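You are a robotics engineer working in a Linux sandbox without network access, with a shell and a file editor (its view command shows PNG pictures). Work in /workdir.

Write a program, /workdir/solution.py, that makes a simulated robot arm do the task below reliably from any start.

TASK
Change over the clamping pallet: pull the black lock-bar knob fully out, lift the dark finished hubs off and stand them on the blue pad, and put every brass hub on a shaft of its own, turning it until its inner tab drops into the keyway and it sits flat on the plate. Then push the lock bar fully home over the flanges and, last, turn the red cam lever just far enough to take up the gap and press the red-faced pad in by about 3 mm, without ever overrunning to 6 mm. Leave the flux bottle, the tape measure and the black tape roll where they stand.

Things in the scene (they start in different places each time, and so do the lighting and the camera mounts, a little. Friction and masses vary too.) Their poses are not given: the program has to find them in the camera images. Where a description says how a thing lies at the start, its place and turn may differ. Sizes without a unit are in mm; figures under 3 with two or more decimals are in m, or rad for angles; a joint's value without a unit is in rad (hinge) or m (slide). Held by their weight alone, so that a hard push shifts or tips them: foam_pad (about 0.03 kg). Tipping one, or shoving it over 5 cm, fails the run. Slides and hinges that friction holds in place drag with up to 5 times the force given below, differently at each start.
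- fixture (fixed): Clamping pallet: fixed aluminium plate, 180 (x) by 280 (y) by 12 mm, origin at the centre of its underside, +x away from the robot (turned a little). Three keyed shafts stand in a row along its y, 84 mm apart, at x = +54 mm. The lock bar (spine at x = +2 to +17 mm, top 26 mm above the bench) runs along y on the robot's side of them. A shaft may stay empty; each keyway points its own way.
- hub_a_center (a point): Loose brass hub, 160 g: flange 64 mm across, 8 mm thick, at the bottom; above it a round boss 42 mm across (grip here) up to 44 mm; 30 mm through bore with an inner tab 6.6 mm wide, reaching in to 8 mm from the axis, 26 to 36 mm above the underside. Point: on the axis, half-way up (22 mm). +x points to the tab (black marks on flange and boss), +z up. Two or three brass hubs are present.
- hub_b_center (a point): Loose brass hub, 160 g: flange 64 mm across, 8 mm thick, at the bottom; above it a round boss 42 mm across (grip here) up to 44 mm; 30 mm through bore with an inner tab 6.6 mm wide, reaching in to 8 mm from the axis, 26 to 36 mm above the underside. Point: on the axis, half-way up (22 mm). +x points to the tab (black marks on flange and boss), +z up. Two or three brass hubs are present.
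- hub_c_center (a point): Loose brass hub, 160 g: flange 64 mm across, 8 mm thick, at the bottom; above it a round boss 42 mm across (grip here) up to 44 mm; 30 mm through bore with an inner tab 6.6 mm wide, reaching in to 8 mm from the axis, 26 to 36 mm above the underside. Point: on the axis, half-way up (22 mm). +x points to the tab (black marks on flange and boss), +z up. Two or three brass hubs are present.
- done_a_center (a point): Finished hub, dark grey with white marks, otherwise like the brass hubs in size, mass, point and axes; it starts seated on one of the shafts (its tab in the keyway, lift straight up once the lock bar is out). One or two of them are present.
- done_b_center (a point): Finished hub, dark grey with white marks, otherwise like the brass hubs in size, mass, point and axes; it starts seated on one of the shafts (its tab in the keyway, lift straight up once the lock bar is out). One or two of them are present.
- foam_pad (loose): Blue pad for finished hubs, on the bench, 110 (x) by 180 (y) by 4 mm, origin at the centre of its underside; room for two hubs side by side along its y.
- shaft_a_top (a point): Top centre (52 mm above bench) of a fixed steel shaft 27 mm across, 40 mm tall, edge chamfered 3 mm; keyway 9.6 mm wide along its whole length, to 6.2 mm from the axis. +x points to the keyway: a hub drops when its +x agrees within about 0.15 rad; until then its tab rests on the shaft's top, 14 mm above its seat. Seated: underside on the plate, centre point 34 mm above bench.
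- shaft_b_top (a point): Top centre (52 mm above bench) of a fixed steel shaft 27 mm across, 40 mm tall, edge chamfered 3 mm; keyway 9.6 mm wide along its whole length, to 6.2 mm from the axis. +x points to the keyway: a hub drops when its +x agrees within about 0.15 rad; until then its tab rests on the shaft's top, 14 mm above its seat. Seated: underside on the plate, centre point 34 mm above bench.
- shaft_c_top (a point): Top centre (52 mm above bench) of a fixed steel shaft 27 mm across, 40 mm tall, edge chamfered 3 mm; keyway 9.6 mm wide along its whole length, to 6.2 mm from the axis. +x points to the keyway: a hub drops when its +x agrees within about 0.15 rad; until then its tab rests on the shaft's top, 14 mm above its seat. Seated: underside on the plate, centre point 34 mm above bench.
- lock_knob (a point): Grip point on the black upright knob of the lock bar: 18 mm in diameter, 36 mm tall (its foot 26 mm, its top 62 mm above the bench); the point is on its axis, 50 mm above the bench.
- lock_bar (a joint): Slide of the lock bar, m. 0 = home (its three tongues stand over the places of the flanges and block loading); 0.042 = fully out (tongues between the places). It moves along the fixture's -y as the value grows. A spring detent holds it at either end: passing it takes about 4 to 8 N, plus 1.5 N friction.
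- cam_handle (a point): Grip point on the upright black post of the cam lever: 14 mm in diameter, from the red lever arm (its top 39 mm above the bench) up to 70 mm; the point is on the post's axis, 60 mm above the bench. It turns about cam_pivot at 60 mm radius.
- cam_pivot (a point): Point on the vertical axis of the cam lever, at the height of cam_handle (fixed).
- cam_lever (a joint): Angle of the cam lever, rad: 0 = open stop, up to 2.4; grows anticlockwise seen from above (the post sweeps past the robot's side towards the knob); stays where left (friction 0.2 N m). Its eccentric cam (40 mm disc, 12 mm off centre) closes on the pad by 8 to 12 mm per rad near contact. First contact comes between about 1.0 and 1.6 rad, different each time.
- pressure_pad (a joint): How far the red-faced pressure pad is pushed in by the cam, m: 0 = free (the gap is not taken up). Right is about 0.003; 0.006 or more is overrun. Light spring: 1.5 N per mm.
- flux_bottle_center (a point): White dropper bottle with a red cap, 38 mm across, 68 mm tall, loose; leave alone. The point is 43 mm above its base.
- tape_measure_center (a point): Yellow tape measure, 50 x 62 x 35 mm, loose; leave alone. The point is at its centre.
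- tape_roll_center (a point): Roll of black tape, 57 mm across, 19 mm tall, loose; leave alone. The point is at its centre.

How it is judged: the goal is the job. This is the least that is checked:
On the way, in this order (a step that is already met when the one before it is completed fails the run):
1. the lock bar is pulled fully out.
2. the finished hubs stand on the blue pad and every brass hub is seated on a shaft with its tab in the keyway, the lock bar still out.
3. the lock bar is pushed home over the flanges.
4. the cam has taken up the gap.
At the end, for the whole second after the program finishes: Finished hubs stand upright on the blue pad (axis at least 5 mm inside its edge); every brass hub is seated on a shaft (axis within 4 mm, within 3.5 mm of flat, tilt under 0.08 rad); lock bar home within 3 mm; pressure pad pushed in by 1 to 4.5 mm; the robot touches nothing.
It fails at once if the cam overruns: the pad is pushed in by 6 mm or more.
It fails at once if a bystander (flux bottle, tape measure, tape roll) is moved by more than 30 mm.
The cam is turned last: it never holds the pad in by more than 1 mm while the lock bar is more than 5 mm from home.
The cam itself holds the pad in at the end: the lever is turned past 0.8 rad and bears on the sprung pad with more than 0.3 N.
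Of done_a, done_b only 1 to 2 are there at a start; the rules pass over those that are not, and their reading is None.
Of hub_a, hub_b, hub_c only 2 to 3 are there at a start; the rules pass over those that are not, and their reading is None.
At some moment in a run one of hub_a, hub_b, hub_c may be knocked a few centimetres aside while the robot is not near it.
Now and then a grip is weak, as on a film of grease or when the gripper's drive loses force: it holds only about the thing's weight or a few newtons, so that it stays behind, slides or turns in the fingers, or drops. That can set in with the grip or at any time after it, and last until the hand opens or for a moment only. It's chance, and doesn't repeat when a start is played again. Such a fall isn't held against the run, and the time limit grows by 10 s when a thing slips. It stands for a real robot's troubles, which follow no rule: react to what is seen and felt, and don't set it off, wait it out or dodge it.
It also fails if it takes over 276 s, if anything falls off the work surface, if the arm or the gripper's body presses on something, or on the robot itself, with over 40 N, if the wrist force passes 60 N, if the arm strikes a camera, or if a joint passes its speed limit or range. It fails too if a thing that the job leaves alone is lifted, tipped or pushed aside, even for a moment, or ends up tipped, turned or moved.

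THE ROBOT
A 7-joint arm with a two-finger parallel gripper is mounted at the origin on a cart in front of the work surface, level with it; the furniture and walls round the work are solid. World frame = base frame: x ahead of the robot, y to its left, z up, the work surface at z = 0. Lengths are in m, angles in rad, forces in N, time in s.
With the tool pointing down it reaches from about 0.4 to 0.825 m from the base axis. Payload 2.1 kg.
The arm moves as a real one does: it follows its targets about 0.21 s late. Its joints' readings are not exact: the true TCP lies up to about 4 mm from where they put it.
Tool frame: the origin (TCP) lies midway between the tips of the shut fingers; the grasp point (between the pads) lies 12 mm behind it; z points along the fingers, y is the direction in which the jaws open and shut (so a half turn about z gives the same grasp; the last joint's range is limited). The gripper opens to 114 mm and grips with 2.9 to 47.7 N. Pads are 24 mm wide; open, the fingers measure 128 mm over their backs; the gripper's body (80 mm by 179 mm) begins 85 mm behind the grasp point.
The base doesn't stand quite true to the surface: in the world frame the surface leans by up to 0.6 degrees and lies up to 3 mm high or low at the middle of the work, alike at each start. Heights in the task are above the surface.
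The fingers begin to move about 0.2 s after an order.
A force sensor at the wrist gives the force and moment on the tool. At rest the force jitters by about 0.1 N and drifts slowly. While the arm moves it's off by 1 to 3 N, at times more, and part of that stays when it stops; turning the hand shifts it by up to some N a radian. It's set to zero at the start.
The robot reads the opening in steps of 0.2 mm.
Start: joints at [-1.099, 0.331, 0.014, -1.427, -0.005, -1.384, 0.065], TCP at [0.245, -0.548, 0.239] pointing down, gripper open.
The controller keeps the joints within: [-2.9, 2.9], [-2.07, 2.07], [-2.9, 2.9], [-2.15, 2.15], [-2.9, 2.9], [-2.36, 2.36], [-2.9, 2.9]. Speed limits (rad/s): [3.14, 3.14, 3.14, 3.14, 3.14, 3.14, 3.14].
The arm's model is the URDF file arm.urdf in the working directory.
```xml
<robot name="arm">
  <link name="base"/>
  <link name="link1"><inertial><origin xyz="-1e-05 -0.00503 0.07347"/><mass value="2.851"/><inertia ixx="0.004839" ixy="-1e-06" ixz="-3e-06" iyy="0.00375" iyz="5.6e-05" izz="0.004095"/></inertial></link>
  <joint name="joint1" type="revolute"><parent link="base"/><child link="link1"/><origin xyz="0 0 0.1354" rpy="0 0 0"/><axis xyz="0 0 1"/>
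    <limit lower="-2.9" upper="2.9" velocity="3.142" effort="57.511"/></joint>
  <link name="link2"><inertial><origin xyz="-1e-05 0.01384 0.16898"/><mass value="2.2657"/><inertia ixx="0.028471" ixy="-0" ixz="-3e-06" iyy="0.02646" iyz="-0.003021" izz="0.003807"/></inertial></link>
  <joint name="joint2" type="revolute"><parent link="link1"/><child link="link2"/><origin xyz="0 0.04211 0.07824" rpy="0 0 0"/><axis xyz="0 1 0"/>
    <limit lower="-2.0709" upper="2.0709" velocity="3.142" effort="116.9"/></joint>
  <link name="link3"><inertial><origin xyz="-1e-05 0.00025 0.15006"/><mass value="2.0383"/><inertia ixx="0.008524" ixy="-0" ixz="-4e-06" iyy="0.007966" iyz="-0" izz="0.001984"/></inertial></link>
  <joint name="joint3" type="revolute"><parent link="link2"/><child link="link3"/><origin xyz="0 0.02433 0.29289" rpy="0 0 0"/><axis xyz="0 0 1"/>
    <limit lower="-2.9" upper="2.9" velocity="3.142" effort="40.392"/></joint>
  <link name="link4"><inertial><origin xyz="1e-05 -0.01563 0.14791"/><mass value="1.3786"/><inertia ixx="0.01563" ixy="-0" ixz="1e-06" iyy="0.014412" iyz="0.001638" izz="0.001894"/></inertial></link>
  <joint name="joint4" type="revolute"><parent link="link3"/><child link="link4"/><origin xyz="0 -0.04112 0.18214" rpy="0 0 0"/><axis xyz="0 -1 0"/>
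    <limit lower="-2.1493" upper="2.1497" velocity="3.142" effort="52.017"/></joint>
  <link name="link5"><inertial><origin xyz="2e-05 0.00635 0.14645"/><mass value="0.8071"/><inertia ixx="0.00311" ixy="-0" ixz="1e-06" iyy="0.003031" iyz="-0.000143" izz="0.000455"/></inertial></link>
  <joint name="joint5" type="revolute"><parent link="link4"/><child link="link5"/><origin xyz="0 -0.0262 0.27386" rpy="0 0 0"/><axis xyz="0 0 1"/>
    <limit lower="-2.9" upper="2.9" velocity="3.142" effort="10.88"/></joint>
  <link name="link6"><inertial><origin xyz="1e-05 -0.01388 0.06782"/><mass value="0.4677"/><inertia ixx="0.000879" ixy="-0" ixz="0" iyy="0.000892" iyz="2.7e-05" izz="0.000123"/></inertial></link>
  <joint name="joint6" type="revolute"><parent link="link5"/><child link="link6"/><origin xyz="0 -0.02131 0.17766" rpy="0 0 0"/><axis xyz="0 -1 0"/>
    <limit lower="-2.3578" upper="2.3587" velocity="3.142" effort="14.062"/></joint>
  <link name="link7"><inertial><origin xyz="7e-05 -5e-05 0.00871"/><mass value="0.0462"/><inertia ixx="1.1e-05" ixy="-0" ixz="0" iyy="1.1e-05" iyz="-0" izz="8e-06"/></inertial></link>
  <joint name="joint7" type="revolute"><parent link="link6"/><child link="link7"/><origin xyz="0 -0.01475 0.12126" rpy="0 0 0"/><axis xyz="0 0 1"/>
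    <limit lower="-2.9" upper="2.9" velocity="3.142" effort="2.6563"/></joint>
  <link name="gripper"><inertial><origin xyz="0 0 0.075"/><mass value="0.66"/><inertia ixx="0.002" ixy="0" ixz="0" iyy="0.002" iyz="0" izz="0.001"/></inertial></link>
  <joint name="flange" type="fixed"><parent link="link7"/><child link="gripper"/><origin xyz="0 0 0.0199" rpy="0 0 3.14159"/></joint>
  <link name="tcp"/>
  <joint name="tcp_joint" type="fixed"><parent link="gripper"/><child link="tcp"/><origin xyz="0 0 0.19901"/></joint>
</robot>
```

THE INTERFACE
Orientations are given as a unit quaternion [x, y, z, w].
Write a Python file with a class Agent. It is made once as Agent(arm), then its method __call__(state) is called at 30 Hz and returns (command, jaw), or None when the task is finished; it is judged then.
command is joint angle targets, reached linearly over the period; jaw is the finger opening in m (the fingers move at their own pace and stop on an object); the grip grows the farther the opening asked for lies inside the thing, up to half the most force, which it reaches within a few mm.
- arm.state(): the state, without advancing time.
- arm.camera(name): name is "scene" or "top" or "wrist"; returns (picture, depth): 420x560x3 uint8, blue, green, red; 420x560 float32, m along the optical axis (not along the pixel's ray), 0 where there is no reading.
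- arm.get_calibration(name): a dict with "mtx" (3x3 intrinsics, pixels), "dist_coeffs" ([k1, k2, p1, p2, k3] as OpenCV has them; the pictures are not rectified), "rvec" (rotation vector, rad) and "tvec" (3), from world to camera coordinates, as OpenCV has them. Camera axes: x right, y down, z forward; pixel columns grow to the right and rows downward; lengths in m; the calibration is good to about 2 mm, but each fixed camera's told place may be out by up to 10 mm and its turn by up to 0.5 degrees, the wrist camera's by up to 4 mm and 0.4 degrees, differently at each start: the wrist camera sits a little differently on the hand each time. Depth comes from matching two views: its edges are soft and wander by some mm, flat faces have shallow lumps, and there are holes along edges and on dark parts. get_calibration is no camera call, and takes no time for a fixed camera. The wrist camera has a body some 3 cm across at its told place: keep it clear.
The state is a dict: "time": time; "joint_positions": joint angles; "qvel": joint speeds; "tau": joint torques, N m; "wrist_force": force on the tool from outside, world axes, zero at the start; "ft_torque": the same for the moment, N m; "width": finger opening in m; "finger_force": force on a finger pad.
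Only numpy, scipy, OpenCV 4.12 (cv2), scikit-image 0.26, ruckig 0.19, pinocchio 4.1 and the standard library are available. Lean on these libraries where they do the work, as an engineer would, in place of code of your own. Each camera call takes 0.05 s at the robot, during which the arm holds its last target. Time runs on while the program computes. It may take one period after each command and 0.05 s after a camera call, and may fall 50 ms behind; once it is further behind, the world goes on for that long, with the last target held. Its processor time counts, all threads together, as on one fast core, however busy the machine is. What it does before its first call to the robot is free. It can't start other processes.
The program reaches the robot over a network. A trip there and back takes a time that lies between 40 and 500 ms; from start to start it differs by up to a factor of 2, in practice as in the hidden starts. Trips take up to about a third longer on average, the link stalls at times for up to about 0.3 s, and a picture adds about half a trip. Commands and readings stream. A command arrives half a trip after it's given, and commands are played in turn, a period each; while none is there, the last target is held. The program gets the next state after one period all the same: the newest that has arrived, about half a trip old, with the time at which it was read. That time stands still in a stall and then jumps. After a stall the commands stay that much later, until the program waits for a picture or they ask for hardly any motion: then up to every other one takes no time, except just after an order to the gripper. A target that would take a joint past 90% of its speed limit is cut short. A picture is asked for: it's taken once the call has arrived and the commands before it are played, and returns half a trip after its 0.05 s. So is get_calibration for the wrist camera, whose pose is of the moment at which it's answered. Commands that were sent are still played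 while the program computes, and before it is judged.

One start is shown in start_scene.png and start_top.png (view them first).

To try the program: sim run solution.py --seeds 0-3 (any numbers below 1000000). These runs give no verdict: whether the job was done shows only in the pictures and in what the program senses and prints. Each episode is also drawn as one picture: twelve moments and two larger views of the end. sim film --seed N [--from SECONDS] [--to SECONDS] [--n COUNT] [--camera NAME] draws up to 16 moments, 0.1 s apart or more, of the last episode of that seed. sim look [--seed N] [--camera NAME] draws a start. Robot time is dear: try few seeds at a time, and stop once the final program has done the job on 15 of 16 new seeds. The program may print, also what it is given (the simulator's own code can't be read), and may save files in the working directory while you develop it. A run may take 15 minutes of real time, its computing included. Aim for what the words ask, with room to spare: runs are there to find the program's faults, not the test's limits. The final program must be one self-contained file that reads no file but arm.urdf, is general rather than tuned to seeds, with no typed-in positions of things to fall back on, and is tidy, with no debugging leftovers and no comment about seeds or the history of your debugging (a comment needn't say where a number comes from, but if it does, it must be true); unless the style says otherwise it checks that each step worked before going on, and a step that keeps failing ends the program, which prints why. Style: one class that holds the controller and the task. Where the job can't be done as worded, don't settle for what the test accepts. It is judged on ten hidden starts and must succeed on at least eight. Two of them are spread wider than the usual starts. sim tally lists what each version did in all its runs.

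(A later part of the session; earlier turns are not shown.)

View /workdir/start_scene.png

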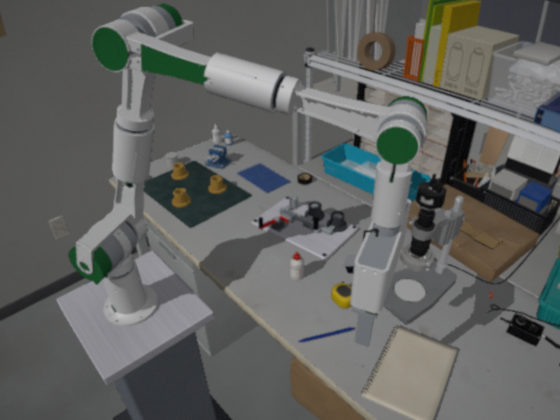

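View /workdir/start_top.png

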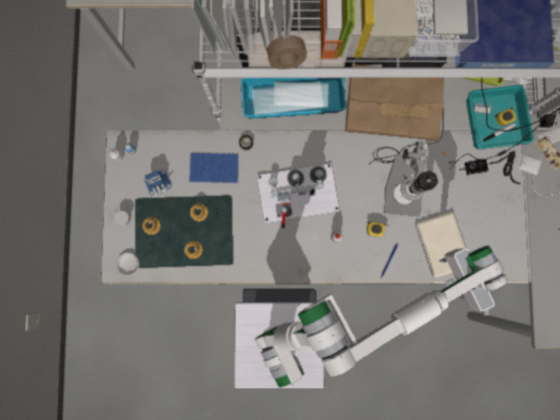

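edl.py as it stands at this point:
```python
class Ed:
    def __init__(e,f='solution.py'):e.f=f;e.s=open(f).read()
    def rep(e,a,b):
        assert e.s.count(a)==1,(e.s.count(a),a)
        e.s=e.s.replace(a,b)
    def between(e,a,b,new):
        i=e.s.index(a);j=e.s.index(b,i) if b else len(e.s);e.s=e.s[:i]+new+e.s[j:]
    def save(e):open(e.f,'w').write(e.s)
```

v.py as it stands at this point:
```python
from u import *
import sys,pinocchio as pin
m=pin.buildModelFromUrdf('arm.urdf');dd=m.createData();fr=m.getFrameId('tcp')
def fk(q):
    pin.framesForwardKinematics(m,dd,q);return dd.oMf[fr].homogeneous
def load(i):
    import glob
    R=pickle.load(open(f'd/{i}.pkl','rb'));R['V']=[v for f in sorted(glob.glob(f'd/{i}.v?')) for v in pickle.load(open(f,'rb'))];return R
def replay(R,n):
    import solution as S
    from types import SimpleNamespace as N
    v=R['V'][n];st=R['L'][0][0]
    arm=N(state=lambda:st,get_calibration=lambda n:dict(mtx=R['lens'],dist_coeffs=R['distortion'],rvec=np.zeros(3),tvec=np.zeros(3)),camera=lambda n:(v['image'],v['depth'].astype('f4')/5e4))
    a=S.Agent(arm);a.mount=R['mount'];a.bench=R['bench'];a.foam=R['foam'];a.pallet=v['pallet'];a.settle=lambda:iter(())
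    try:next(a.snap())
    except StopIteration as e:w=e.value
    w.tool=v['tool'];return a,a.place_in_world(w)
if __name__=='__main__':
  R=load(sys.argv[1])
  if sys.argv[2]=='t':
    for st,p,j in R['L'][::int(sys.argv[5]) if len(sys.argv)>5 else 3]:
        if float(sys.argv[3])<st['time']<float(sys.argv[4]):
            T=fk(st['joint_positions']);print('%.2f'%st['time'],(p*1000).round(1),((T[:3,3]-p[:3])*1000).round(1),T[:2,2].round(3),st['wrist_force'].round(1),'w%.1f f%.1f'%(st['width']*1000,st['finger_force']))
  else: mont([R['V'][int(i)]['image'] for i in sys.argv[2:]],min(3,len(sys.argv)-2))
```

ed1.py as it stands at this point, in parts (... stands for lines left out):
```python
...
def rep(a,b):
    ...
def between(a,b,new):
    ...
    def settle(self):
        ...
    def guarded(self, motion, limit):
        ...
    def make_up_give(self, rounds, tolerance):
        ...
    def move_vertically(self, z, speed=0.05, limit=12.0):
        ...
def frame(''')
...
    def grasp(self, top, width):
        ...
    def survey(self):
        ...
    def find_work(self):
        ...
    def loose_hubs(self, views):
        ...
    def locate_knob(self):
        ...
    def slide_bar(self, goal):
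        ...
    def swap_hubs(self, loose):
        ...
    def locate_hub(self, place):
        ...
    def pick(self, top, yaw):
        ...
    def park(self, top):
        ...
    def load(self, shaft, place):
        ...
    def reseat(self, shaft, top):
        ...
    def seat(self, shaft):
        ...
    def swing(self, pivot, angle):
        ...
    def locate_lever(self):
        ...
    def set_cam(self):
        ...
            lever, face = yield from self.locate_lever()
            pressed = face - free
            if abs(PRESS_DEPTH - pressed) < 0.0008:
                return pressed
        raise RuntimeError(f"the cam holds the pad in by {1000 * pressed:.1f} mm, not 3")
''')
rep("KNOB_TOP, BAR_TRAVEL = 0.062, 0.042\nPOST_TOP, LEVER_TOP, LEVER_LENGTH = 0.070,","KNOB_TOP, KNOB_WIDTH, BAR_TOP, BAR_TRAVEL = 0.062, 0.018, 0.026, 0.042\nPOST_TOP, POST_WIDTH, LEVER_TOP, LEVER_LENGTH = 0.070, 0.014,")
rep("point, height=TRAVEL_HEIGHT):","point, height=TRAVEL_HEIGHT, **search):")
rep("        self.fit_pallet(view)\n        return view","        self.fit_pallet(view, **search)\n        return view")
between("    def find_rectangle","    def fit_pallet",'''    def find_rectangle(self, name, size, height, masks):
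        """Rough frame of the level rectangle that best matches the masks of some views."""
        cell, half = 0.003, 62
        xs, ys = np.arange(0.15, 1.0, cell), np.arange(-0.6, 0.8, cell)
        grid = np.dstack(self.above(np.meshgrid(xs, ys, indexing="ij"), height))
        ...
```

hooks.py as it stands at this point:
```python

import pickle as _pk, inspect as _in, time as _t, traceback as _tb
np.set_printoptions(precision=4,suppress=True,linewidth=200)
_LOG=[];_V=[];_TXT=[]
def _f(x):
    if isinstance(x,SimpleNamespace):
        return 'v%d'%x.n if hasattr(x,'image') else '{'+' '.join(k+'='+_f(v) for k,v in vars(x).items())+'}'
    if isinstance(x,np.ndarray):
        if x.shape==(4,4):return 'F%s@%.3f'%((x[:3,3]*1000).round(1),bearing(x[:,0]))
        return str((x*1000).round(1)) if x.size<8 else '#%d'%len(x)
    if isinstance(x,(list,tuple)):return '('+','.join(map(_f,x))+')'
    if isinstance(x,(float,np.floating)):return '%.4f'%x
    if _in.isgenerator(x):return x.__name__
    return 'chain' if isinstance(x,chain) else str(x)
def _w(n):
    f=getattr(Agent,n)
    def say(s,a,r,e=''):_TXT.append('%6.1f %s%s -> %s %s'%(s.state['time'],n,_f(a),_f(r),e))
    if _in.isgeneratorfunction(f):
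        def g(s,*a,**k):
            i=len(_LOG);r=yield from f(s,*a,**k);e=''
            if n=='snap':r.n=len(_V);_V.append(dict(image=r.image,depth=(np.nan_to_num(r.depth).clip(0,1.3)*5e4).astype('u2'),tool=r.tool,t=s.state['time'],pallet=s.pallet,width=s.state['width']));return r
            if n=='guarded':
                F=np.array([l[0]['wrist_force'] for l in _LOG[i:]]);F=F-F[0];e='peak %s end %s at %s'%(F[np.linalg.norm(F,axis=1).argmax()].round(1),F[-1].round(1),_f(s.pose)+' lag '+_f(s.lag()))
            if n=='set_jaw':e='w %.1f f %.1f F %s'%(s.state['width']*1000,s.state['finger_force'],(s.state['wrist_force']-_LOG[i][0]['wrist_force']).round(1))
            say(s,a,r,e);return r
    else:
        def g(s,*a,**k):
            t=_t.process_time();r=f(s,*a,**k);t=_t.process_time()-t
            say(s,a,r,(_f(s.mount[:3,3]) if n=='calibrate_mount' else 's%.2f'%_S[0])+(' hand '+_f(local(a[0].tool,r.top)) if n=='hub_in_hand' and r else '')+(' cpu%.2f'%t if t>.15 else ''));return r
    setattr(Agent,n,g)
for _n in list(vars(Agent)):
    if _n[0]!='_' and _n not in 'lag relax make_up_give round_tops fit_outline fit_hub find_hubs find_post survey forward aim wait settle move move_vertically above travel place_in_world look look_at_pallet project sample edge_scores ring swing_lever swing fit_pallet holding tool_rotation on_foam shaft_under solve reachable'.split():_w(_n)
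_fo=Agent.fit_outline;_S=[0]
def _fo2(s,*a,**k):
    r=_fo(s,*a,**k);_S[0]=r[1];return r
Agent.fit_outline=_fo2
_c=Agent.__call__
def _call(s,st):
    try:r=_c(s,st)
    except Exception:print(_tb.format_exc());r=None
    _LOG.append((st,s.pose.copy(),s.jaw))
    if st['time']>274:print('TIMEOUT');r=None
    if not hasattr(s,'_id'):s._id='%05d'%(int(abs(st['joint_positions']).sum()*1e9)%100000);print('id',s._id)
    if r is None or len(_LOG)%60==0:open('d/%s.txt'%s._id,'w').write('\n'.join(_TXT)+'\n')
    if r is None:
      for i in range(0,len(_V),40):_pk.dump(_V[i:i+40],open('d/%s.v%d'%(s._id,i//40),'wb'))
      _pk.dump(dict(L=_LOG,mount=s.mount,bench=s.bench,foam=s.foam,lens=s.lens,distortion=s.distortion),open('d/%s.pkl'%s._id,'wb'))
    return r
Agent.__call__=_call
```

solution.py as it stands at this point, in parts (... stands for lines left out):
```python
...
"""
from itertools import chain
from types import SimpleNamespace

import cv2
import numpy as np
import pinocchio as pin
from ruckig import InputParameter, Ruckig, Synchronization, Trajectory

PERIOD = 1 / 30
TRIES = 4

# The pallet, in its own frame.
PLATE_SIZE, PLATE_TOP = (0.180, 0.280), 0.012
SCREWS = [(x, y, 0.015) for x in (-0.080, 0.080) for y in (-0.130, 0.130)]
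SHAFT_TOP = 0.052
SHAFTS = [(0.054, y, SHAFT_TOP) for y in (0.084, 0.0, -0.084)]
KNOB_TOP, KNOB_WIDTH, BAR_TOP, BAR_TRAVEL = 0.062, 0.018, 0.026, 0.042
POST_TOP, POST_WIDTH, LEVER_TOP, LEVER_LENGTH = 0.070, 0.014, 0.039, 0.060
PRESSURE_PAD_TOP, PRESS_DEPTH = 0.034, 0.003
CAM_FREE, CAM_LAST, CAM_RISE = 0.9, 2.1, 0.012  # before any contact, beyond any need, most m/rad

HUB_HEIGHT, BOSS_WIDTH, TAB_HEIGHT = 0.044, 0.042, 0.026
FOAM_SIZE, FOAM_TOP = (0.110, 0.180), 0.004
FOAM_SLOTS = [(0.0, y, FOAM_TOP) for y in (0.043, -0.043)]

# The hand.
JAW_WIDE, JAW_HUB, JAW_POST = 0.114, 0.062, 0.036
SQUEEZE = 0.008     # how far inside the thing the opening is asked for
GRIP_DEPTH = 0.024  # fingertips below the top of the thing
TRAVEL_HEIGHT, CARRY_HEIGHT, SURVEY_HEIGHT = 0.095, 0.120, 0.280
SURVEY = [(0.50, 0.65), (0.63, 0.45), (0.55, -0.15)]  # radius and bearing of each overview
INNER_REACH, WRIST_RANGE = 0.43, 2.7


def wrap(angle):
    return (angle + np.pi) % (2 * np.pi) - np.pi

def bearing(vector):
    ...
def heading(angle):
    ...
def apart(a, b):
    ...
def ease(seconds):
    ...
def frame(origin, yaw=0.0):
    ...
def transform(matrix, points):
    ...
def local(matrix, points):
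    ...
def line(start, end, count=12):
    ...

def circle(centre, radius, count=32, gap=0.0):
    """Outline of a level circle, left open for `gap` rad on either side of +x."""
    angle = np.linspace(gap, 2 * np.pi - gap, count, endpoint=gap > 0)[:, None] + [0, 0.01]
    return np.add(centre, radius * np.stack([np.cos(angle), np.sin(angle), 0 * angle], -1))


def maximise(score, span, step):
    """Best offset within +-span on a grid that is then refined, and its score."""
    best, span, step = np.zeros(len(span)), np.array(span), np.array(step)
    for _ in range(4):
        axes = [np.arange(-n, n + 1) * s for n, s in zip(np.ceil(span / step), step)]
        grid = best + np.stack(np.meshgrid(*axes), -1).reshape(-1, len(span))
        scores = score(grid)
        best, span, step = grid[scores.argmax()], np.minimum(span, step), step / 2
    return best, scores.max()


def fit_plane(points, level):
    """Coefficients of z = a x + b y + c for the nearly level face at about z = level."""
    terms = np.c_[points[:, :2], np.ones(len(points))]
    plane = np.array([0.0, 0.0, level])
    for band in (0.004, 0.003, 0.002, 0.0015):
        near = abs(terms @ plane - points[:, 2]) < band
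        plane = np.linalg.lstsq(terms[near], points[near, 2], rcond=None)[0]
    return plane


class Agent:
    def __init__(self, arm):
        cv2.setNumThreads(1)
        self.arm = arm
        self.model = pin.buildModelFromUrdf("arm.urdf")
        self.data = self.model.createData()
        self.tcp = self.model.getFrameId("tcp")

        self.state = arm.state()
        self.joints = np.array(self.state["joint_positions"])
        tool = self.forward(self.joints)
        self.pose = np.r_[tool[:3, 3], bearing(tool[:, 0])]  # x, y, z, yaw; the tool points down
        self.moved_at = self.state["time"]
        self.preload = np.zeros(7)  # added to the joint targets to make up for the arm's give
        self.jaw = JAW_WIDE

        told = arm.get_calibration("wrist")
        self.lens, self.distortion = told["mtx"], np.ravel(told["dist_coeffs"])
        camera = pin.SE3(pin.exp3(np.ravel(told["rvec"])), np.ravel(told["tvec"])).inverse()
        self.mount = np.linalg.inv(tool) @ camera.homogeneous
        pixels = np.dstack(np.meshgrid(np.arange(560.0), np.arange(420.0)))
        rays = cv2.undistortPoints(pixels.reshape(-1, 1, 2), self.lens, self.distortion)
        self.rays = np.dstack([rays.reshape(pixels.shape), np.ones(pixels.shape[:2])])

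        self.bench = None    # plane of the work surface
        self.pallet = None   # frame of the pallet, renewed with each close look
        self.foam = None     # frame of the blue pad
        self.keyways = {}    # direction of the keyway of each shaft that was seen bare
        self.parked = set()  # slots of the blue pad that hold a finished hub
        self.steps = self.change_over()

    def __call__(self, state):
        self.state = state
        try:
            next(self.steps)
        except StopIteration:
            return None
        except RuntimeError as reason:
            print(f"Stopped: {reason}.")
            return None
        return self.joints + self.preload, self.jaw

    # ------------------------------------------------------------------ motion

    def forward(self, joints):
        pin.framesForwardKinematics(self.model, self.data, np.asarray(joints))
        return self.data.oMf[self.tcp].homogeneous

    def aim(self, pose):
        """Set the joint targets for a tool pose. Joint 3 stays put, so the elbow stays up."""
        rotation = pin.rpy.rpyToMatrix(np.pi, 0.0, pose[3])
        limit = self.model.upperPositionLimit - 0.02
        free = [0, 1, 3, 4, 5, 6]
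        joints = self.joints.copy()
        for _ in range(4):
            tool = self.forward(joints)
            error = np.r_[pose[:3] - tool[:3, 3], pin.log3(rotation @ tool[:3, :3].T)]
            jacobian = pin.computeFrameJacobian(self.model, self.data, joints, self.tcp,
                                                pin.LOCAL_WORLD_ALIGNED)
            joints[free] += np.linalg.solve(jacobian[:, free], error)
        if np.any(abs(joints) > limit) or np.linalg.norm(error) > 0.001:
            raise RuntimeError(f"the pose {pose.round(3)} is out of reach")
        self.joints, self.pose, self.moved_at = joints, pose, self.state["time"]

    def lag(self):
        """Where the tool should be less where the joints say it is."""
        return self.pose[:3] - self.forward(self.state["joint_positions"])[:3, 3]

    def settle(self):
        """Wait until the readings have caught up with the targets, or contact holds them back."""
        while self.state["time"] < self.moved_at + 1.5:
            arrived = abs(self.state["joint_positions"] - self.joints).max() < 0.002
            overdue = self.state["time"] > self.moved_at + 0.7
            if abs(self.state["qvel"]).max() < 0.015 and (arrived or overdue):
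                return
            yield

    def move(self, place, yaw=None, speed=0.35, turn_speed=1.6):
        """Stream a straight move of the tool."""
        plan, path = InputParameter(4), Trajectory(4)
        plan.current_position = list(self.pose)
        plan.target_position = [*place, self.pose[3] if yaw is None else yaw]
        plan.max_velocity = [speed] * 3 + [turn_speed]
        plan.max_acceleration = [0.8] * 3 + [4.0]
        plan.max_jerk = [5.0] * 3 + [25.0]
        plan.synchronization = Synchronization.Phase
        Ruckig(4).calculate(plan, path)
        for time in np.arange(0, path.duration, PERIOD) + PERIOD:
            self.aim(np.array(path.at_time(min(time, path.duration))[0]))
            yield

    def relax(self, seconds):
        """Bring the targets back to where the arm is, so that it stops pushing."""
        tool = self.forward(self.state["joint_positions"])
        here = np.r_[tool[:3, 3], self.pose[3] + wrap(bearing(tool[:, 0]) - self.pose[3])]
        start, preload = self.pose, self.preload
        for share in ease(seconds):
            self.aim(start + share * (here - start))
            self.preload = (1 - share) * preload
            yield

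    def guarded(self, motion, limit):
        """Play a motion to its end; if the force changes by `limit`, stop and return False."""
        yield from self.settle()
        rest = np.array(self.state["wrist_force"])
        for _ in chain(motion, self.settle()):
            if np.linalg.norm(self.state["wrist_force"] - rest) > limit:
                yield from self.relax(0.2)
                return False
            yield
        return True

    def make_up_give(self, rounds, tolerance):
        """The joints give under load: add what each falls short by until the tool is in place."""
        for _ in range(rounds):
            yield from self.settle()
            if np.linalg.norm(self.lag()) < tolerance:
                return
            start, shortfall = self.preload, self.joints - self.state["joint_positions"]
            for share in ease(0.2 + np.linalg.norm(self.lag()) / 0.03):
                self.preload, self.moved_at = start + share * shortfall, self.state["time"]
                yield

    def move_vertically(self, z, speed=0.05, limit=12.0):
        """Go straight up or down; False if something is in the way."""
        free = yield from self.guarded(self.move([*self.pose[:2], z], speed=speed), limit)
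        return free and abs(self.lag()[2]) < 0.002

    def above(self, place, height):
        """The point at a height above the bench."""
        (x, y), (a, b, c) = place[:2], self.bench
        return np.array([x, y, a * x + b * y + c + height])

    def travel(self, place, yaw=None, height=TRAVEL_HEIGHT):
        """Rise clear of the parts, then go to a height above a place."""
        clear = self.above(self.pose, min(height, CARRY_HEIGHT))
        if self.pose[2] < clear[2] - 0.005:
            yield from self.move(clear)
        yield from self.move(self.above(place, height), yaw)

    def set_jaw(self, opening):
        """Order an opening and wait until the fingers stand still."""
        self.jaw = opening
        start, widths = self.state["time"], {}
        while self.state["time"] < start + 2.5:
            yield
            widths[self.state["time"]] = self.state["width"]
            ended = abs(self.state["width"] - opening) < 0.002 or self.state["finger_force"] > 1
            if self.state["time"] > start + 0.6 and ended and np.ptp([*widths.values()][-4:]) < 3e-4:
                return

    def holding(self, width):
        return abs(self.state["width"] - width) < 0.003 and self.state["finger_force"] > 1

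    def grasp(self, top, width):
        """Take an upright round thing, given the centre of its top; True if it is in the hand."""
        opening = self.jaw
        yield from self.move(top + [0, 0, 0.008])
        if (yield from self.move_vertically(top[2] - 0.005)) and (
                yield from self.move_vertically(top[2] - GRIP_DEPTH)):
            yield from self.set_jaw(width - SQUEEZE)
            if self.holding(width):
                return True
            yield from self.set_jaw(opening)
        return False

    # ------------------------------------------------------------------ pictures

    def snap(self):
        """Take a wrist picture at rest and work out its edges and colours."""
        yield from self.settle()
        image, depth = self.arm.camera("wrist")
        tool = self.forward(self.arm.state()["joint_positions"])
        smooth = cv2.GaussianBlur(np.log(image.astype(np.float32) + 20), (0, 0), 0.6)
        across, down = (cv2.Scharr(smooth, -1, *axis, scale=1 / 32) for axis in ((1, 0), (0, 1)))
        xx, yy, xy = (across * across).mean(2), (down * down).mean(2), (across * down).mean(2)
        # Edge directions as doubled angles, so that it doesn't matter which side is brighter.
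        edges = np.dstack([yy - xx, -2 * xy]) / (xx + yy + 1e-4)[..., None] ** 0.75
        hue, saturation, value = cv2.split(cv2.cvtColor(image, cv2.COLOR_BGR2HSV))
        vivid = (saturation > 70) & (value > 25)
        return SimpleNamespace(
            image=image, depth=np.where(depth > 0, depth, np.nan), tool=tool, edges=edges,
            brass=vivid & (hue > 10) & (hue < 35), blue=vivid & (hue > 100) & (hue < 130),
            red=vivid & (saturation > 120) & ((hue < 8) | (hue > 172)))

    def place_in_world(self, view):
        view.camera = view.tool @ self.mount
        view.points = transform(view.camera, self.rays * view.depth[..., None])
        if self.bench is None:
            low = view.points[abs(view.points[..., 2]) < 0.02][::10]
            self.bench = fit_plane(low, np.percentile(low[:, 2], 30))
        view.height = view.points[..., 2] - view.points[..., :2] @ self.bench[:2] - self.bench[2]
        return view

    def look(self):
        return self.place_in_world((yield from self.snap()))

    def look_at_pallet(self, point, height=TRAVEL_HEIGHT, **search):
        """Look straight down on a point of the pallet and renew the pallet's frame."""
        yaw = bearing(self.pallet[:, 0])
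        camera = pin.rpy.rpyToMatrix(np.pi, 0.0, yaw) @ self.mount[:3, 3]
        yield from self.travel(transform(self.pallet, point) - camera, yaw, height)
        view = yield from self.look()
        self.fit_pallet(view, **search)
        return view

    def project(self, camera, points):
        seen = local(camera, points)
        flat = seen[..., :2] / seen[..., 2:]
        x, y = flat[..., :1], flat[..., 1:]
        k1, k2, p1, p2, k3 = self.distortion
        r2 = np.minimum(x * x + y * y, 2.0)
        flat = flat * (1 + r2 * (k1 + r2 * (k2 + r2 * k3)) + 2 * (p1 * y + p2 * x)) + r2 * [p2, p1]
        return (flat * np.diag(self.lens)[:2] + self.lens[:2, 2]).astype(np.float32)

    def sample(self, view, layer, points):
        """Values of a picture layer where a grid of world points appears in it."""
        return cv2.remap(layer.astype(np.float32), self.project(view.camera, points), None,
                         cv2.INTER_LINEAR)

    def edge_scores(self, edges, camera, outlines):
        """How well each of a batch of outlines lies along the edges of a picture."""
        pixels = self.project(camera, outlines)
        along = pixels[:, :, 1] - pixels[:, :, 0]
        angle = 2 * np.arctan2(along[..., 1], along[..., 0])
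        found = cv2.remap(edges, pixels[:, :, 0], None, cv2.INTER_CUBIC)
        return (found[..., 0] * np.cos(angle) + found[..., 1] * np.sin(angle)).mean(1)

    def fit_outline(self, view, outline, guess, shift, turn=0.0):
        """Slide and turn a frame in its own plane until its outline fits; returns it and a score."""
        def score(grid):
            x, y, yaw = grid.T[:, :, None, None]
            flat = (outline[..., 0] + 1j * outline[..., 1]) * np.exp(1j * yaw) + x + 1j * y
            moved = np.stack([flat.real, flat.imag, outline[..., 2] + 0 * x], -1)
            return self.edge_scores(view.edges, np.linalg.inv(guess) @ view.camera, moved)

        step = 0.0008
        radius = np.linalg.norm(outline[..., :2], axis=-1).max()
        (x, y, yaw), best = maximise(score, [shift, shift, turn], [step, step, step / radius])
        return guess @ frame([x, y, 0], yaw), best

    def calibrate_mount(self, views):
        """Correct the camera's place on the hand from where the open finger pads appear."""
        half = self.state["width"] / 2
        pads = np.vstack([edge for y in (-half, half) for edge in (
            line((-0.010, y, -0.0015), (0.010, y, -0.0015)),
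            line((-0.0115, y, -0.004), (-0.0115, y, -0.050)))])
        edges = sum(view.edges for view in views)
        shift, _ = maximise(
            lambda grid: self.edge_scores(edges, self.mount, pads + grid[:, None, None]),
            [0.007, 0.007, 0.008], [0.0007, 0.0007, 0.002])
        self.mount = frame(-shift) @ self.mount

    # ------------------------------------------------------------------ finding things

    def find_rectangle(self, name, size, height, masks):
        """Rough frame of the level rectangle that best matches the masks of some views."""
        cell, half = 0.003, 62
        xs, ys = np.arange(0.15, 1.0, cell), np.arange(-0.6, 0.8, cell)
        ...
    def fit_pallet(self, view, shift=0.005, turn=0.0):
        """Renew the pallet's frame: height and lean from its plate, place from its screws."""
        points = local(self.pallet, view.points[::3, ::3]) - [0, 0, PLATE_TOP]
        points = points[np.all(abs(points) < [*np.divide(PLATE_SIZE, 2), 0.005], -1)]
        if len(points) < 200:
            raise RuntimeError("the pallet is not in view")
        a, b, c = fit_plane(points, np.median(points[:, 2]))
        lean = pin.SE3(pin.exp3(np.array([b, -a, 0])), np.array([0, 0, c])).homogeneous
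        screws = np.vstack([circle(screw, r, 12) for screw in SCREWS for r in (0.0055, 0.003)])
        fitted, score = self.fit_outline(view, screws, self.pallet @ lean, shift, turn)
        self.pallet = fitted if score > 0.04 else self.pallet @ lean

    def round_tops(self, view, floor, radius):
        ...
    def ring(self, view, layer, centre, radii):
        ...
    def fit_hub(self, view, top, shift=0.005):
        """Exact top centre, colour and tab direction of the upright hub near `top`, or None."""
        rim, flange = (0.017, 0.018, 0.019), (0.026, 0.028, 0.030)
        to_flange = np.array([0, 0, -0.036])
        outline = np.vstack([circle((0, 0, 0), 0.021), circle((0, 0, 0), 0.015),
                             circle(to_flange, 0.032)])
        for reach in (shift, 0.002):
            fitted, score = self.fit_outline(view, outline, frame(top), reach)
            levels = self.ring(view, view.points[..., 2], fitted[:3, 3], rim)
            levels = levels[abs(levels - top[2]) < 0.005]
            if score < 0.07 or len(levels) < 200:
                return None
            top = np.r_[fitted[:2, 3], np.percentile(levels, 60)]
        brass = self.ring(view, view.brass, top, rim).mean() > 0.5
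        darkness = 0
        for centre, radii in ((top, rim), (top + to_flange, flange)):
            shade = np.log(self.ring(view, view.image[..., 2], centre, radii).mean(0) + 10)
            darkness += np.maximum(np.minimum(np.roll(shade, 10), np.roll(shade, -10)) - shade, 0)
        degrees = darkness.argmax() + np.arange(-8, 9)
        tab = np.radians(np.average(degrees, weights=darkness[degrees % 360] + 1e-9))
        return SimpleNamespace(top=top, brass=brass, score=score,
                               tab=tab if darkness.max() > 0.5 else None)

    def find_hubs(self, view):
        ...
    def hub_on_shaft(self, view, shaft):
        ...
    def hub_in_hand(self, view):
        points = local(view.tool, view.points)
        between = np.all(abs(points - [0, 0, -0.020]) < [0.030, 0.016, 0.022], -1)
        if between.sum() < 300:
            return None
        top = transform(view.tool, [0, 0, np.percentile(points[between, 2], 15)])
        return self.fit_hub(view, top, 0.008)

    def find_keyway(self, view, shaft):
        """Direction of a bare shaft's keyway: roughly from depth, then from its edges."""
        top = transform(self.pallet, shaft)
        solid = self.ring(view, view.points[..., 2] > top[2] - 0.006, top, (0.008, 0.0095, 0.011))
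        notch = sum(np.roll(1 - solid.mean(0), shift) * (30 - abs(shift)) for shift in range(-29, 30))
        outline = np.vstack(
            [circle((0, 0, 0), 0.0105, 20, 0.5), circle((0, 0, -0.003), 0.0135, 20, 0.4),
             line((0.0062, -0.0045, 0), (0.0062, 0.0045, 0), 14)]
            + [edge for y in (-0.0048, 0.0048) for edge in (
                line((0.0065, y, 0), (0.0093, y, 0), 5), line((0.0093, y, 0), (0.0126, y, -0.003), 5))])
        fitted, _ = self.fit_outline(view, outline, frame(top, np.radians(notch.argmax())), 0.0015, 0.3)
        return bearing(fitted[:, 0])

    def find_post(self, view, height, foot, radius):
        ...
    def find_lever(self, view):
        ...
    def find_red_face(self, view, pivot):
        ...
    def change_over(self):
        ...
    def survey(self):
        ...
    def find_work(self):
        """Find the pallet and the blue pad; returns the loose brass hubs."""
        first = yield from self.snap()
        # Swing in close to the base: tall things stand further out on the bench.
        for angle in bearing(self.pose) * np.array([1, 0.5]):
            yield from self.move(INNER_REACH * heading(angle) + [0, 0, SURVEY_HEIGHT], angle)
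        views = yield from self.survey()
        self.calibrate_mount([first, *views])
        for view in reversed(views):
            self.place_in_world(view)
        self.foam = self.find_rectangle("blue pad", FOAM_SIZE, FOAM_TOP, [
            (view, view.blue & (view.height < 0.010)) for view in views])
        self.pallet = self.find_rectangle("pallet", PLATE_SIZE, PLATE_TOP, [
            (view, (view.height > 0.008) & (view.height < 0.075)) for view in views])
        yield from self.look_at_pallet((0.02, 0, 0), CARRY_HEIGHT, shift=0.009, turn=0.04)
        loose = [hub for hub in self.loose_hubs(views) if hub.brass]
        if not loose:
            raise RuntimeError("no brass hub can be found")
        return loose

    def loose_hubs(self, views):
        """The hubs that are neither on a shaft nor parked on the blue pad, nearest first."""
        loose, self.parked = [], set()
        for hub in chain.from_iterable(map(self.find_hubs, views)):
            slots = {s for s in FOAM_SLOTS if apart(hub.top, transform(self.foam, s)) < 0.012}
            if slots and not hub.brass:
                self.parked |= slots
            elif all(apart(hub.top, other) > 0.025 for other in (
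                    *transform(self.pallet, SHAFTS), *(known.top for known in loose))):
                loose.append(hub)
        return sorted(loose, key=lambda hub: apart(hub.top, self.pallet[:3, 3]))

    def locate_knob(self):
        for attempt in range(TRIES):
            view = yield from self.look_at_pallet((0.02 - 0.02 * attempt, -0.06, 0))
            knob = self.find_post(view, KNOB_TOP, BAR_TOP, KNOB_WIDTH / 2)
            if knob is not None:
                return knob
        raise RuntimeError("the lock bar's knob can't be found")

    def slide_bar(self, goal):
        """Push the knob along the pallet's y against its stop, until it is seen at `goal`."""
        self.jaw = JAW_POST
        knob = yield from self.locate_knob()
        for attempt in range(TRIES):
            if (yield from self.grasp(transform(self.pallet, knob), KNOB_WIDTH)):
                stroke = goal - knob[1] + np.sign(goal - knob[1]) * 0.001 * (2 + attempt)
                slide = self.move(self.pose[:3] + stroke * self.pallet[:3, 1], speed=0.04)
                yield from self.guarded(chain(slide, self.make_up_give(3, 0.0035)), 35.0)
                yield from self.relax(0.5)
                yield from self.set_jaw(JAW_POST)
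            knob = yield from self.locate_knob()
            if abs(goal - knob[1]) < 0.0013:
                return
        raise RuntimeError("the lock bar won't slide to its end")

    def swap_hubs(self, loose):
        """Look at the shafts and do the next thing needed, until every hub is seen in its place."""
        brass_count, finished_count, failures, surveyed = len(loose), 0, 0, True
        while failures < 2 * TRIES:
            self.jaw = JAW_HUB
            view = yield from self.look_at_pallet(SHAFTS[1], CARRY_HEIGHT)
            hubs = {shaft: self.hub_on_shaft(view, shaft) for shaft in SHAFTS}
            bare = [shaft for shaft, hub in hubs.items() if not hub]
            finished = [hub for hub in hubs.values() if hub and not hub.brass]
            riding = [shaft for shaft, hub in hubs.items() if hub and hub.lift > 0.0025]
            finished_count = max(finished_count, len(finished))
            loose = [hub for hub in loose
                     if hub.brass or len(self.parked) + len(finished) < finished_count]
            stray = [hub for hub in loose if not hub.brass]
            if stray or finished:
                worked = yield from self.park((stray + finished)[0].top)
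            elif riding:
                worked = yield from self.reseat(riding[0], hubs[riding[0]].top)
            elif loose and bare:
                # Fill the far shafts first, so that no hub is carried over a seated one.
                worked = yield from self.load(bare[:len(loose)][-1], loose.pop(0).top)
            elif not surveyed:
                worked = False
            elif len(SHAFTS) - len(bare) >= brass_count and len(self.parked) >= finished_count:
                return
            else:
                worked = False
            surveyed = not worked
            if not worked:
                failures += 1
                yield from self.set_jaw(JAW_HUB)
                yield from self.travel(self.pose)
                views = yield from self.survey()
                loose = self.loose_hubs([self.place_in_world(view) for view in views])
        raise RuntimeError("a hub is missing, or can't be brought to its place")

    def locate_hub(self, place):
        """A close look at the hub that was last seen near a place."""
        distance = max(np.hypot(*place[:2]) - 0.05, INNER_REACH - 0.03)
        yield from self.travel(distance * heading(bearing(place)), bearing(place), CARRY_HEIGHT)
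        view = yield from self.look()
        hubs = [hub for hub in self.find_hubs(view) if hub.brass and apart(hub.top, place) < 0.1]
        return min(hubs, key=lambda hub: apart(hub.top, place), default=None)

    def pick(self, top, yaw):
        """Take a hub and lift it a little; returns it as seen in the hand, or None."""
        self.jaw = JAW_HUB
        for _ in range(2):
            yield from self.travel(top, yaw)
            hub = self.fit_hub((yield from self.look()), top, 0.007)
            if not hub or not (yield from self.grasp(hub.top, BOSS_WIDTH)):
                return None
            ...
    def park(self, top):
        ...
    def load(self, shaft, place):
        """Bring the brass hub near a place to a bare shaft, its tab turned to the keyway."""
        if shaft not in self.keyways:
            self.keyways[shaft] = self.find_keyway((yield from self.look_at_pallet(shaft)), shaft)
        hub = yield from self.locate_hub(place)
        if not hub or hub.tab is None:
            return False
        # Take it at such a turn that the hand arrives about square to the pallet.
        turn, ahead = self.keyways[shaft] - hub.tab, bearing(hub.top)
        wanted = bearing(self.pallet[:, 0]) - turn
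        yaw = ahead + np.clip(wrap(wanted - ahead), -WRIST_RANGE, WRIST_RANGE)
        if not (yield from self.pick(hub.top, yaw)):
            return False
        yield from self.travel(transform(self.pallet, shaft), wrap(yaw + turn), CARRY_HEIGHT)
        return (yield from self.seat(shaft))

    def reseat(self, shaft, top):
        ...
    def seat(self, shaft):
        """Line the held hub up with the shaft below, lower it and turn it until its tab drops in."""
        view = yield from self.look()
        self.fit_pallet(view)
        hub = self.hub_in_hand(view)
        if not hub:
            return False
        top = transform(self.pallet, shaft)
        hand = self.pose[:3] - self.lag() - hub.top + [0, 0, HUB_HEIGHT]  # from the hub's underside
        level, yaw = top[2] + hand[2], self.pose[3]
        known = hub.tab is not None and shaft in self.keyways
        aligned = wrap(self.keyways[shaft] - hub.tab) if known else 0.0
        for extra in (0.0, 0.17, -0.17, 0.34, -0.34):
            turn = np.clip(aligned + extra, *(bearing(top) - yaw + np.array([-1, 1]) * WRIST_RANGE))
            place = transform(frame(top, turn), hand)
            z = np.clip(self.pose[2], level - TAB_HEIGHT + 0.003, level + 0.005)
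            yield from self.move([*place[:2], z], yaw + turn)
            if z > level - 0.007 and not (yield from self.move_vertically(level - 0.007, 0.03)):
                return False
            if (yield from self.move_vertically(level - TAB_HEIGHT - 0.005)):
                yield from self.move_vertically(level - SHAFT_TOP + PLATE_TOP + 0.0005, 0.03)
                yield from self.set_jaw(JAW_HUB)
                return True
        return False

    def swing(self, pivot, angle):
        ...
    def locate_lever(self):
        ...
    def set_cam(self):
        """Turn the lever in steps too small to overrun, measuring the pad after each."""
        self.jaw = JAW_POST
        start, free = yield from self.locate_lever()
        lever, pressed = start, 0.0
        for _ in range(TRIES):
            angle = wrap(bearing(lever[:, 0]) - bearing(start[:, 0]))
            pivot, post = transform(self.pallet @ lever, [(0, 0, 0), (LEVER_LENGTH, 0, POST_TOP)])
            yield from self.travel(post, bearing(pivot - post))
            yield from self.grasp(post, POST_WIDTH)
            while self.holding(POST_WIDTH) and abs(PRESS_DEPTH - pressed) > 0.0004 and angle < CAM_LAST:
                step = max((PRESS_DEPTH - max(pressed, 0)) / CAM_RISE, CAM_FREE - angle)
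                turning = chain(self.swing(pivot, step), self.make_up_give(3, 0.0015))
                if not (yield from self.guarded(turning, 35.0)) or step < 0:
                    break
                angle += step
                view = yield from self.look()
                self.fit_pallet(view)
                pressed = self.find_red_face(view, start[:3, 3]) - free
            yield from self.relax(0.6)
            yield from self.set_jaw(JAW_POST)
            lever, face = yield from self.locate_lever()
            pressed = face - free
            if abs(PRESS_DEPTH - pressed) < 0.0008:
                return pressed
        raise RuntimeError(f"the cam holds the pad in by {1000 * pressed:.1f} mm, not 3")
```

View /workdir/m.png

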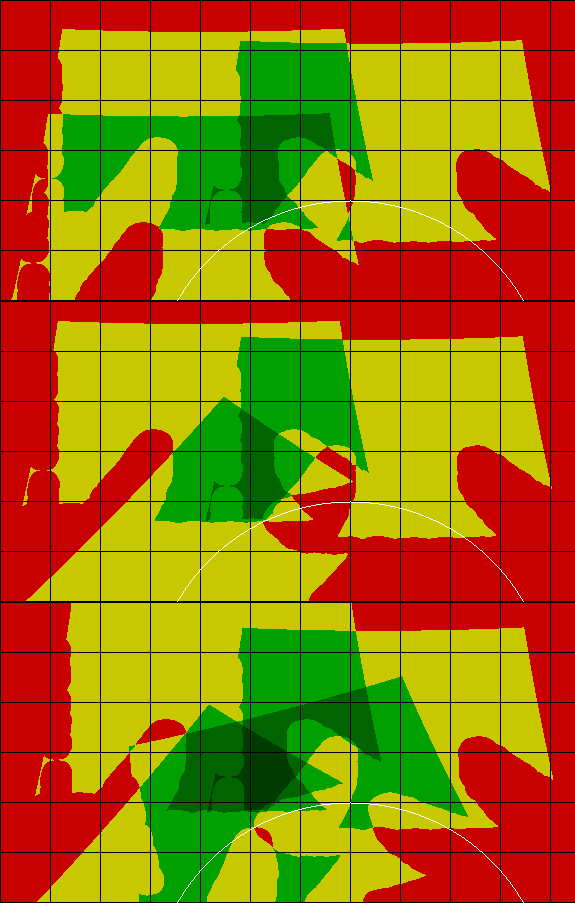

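```bash
cd /workdir; python3 - <<'E'
from edl import Ed
e=Ed()
e.rep("SURVEY = [(0.50, 0.65), (0.63, 0.45), (0.55, -0.15)]  # radius and bearing of each overview",
"# Radius and bearing of the overviews: each shows what the fingers hide in the others.\nSURVEY = [(0.43, 0.9), (0.50, 0.55), (0.65, 0.45), (0.57, -0.15)]")
e.rep("line((-0.010, y, -0.0015), (0.010, y, -0.0015))","line((-0.010, y, -0.002), (0.010, y, -0.002))")
e.rep("SHAFT_TOP = 0.052\n","HOUSING = [(x, y, 0.035) for x, y in ((0, 0.078), (-0.020, 0.078), (-0.020, 0.0325), (0, 0.0325))]\nSHAFT_TOP = 0.052\n")
e.rep("        pixels = np.dstack(np.meshgrid(np.arange(560.0)","        self.depth_gain = 1.0\n        pixels = np.dstack(np.meshgrid(np.arange(560.0)")
e.rep("self.rays * view.depth[..., None])","self.rays * view.depth[..., None] * self.depth_gain)")
e.rep("point, height=TRAVEL_HEIGHT, **search):","point, height=TRAVEL_HEIGHT):")
e.rep("self.fit_pallet(view, **search)","self.fit_pallet(view)")
e.rep("""        screws = np.vstack([circle(screw, r, 12) for screw in SCREWS for r in (0.0055, 0.003)])
        fitted, score = self.fit_outline(view, screws, self.pallet @ lean, shift, turn)
        self.pallet = fitted if score > 0.04 else self.pallet @ lean
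""","""        outline = np.vstack([*map(screw_head, SCREWS), *map(line, HOUSING, HOUSING[1:], (6, 24, 6))])
        self.pallet, _ = self.fit_outline(view, outline, self.pallet @ lean, shift, turn)
""")
e.rep("height and lean from its plate, place from its screws.","height and lean from depth, place from its fixed parts.")
e.rep("def maximise(",'''def screw_head(centre):
    return np.vstack([circle(centre, radius, 12) for radius in (0.0055, 0.003)])


def maximise(''')
e.rep("    # ------------------------------------------------------------------ finding things",'''    def calibrate_depth(self, view):
        """Correct the scale of the depth readings from how far apart the pallet's screws appear."""
        known, seen = [], []
        for screw in SCREWS:
            guess = self.pallet @ frame(screw)
            fitted, score = self.fit_outline(view, screw_head((0, 0, 0)), guess, 0.008)
            if score > 0.25:
                known.append(screw)
                seen.append(fitted[:3, 3])
        if len(seen) >= 2:
            self.depth_gain *= np.median(pdist(known) / pdist(seen))

    # ------------------------------------------------------------------ finding things''')
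e.rep("""        if self.bench is None:
            low = view.points[abs(view.points[..., 2]) < 0.02][::10]""","""        if fit_bench:
            low = view.points[abs(view.points[..., 2]) < 0.025][::10]""")
e.rep("    def place_in_world(self, view):\n",'    def place_in_world(self, view, fit_bench=False):\n        """Add the world point and the height above the bench of each pixel to a view."""\n')
e.rep("""        for view in reversed(views):
            self.place_in_world(view)
""","""        for view in reversed(views):
            self.place_in_world(view, fit_bench=view is views[-1])
""")
e.between("        yield from self.look_at_pallet((0.02, 0, 0), CARRY","    def loose_hubs",'''        close = yield from self.look_at_pallet((0.02, 0, 0), CARRY_HEIGHT)
        self.fit_pallet(close, 0.009, 0.04)
        self.calibrate_depth(close)
        for view in (*reversed(views), close):
            self.place_in_world(view, fit_bench=view is views[-1])
        self.pallet[:3, 3] = self.above(self.pallet[:3, 3], 0)
        self.fit_pallet(close, 0.005, 0.015)
        loose = self.loose_hubs(views)
        if not loose:
            raise RuntimeError("no brass hub can be found")
        return loose

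''')
e.rep("[*np.divide(PLATE_SIZE, 2), 0.005]","[*np.divide(PLATE_SIZE, 2), 0.007]")
e.between("    def loose_hubs","    def locate_knob",'''    def loose_hubs(self, views):
        """Take stock; returns the hubs that are on neither a shaft nor a slot, nearest first."""
        loose, self.parked = [], set()
        for hubs in map(self.find_hubs, views):
            self.brass_count = max(self.brass_count, sum(hub.brass for hub in hubs))
            for hub in hubs:
                slots = {s for s in FOAM_SLOTS if apart(hub.top, transform(self.foam, s)) < 0.012}
                taken = [*transform(self.pallet, SHAFTS), *(other.top for other in loose)]
                if slots and not hub.brass:
                    self.parked |= slots
                elif all(apart(hub.top, place) > 0.025 for place in taken):
                    loose.append(hub)
        return sorted(loose, key=lambda hub: apart(hub.top, self.pallet[:3, 3]))

''')
e.rep("        self.steps = self","        self.brass_count = self.finished_count = 0\n        self.spare = None    # where the first brass hub stood: room to set one down again\n        self.steps = self")
e.between("    def swap_hubs","    def locate_hub",'''    def swap_hubs(self, loose):
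        """Move hubs until done or until one goes astray, then look over the bench; repeat."""
        for _ in range(2 * TRIES):
            seated = yield from self.move_hubs(loose)
            yield from self.travel(self.pose)
            views = yield from self.survey()
            loose = self.loose_hubs([self.place_in_world(view) for view in views])
            if seated is None:
                continue
            complete = seated >= self.brass_count and len(self.parked) >= self.finished_count
            if complete and not any(hub.brass for hub in loose):
                return
            if not loose:
                raise RuntimeError("a hub is missing: it has fallen over or is out of sight")
        raise RuntimeError("a hub can't be brought to its place")

    def move_hubs(self, loose):
        """Look at the shafts and do the next thing needed, until nothing is left to do.

        Returns how many brass hubs are then seated, or None as soon as a move fails.
        """
        for _ in range(2 * TRIES):
            self.jaw = JAW_HUB
            view = yield from self.look_at_pallet(SHAFTS[1], CARRY_HEIGHT)
            hubs = {shaft: self.hub_on_shaft(view, shaft) for shaft in SHAFTS}
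            bare = [shaft for shaft, hub in hubs.items() if not hub]
            riding = [shaft for shaft, hub in hubs.items() if hub and hub.lift > 0.002]
            finished = [hub for hub in hubs.values() if hub and not hub.brass]
            self.finished_count = max(self.finished_count, len(finished))
            stray = [hub for hub in loose if not hub.brass]
            brass = [hub for hub in loose if hub.brass]
            if stray and len(self.parked) + len(finished) < self.finished_count:
                worked, loose = (yield from self.park(stray[0].top)), stray[1:] + brass
            elif finished:
                worked = yield from self.park(finished[0].top)
            elif riding:
                worked = yield from self.reseat(riding[0], hubs[riding[0]].top)
            elif brass and bare:
                # Fill the far shafts first, so that no hub is carried over a seated one.
                worked, loose = (yield from self.load(bare[:len(brass)][-1], brass[0].top)), brass[1:]
            else:
                return len(SHAFTS) - len(bare)
            if not worked:
                break
        return None

''')
e.between("    def park(","    def load(",'''    def put_down(self, place, height):
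        """Stand the held hub on a face at a height above the bench; True if it then stands there."""
        yield from self.travel(place, height=CARRY_HEIGHT)
        view = yield from self.look()
        hub = self.hub_in_hand(view)
        face = (abs(view.height - height) < 0.005) & (apart(view.points.T, place).T < 0.06)
        level = np.median(view.points[face, 2]) if face.any() else self.above(place, height)[2]
        z = level + HUB_HEIGHT - (hub.top[2] - view.tool[2, 3] if hub else GRIP_DEPTH)
        if self.holding(BOSS_WIDTH):
            yield from self.move([*place[:2], z + GRIP_DEPTH])
            yield from self.move_vertically(z, 0.025, 8.0)
        yield from self.set_jaw(JAW_HUB)
        yield from self.travel(place)
        return bool(self.fit_hub((yield from self.look()), np.r_[place[:2], level + HUB_HEIGHT]))

    def park(self, top):
        """Stand a finished hub on a free slot of the blue pad."""
        free = [slot for slot in FOAM_SLOTS if slot not in self.parked]
        if not free:
            raise RuntimeError("the blue pad is full")
        if not (yield from self.pick(top, bearing(self.pallet[:, 0]))):
            return False
        if not (yield from self.move_vertically(self.above(top, CARRY_HEIGHT)[2], 0.1, 25.0)):
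            yield from self.set_jaw(JAW_HUB)
            return False
        if not (yield from self.put_down(transform(self.foam, free[0]), FOAM_TOP)):
            return False
        self.parked.add(free[0])
        return True

''')
e.between("        yield from self.travel(transform(self.pallet, shaft), wrap(yaw + turn)","        top = transform(self.pallet, shaft)\n        hand",'''        if self.spare is None:
            self.spare = hub.top
        yield from self.travel(transform(self.pallet, shaft), wrap(yaw + turn), CARRY_HEIGHT)
        return (yield from self.seat(shaft))

    def reseat(self, shaft, top):
        """Take a hub that rides on its shaft and seat it."""
        held = yield from self.pick(top, bearing(self.pallet[:, 0]))
        return held and (yield from self.seat(shaft))

    def seat(self, shaft):
        """Leave the held hub on the shaft below, or back on the bench if it won't go on."""
        seated = yield from self.thread(shaft)
        if not seated and self.holding(BOSS_WIDTH):
            yield from self.move_vertically(self.above(self.pose, CARRY_HEIGHT)[2], 0.1, 25.0)
            yield from self.put_down(self.spare, 0.0)
        else:
            yield from self.set_jaw(JAW_HUB)
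        return seated

    def thread(self, shaft):
        """Line the held hub up with the shaft, lower it and turn it until its tab drops in."""
        view = yield from self.look()
        self.fit_pallet(view)
        hub = self.hub_in_hand(view)
        if not hub or hub.tilt > 0.1:
            return False
''')
e.rep("        hand = self.pose[:3] - self.lag() - hub.top","        hand = view.tool[:3, 3] - hub.top")
e.rep("        if between.sum() < 300:","        if between.sum() < 300 or not self.holding(BOSS_WIDTH):")
e.rep("""        darkness = 0
""","""        levels = self.ring(view, view.points[..., 2], top, rim)
        slopes = abs(levels[:, :180] - levels[:, 180:]) / (2 * np.mean(rim))
        tilt = np.sqrt(2) * np.median(slopes[slopes < 0.6]) if np.any(slopes < 0.6) else np.inf
        darkness = 0
""")
e.rep("brass=brass, score=score,","brass=brass, score=score, tilt=tilt,")
e.rep("""        for attempt in range(TRIES):
            if (yield from self.grasp(transform(self.pallet, knob)""","""        for _ in range(TRIES):
            if (yield from self.grasp(transform(self.pallet, knob)""")
e.rep("* 0.001 * (2 + attempt)","* 0.003")
e.rep("self.make_up_give(3, 0.0035)","self.make_up_give()")
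e.rep("self.make_up_give(3, 0.0015)","self.make_up_give()")
e.rep("def make_up_give(self, rounds, tolerance)","def make_up_give(self)")
e.rep("range(rounds)","range(3)")
e.rep("< tolerance:","< 0.0015:")
e.rep("turn_speed=1.6","turn_speed=1.4")
e.rep("Trajectory\n\n","Trajectory\nfrom scipy.spatial.distance import pdist\n\n")
e.save()
e=Ed('hooks.py');e.rep("(_f(s.mount[:3,3]) if n=='calibrate_mount'","(_f((s.mount[:3,3],s.depth_gain)) if 'calib' in n");e.save()
E
cat > a6.py <<'E'
from v import *
from solution import *
import solution,re
for i in sys.argv[1:]:
    R=load(i);T=open(f'd/{i}.txt').read()
    a,w=replay(R,4);a.pallet=R['V'][5]['pallet'];a.fit_pallet(w);a.calibrate_depth(w);g=a.depth_gain;print(i,g)
    for n,x,y in re.findall(r'find_red_face\(v(\d+),\[(\S+) +(\S+)',T):
        a,w=replay(R,int(n));a.depth_gain=g;a.place_in_world(w);p=np.array([x,y],float)/1000;P0=a.pallet
        a.fit_pallet(w);f1=a.find_red_face(w,p);S=solution.SCREWS;solution.SCREWS=[];a.pallet=P0;a.fit_pallet(w);solution.SCREWS=S
        print('  %.1f/%.1f'%(f1*1000,a.find_red_face(w,p)*1000),end='')
    print()
    for n in re.findall(r'hub_in_hand\(v(\d+)',T):
        a,w=replay(R,int(n));a.holding=lambda w:True;print(' %.3f'%a.hub_in_hand(w).tilt,end='')
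    print()
    for n in(1,2,3,4):
        a,w=replay(R,n);print('  ',[(int(h.brass),round(float(h.score),2)) for h in[a.fit_hub(w,t) for t in a.round_tops(w,.036,.021)] if h])
E
python3 a6.py 65527 53923 48585 57840
```

```text
65527 1.00172684444434
  -31.5/-31.4  -31.5/-31.4  -30.3/-30.3  -29.2/-29.1  -28.7/-28.6  -28.8/-28.8
 0.021 0.025 0.023 0.028 0.029 0.026
   [(0, 0.07), (1, 0.4), (1, 0.37)]
   [(1, 0.4)]
   [(0, 0.25), (0, 0.08), (1, 0.41)]
   [(0, 0.29)]
53923 0.9994102348047615
  -31.7/-32.9  -31.6/-31.6  -31.6/-32.6  -30.4/-31.6  -29.1/-29.0  -29.2/-29.1
 0.017 0.029 0.024 0.029 0.021 0.030
   [(1, 0.42), (0, 0.07), (1, 0.47)]
   [(1, 0.48), (1, 0.44)]
   [(0, 0.39), (0, 0.15)]
   [(0, 0.33)]
48585 1.0003844280087086
  -32.1/-31.9  -31.6/-31.5  -31.3/-31.3  -30.7/-30.6  -29.4/-29.3  -29.1/-28.9  -29.2/-29.1
 0.026 0.018 0.021 0.020 0.020 0.018 0.020 0.028 0.021 0.025 0.025
   [(1, 0.46), (1, 0.45), (1, 0.4)]
   [(0, 0.39), (0, 0.1), (1, 0.3), (0, 0.1), (1, 0.29)]
   [(0, 0.4), (0, 0.39), (0, 0.07), (1, 0.43), (1, 0.42)]
   [(0, 0.38), (0, 0.37), (0, 0.09)]
57840 1.012880206331114
  -31.4/-31.3  -31.5/-31.4  -31.0/-31.0  -28.9/-28.8  -29.1/-29.0
 0.029 0.027 0.035 0.037 0.030 0.035 0.037 0.037
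   [(1, 0.46), (0, 0.09), (1, 0.41), (1, 0.47)]
   [(1, 0.39), (0, 0.09), (1, 0.48), (1, 0.28)]
   [(0, 0.3), (0, 0.08), (1, 0.47), (1, 0.48)]
   [(0, 0.37)]
```

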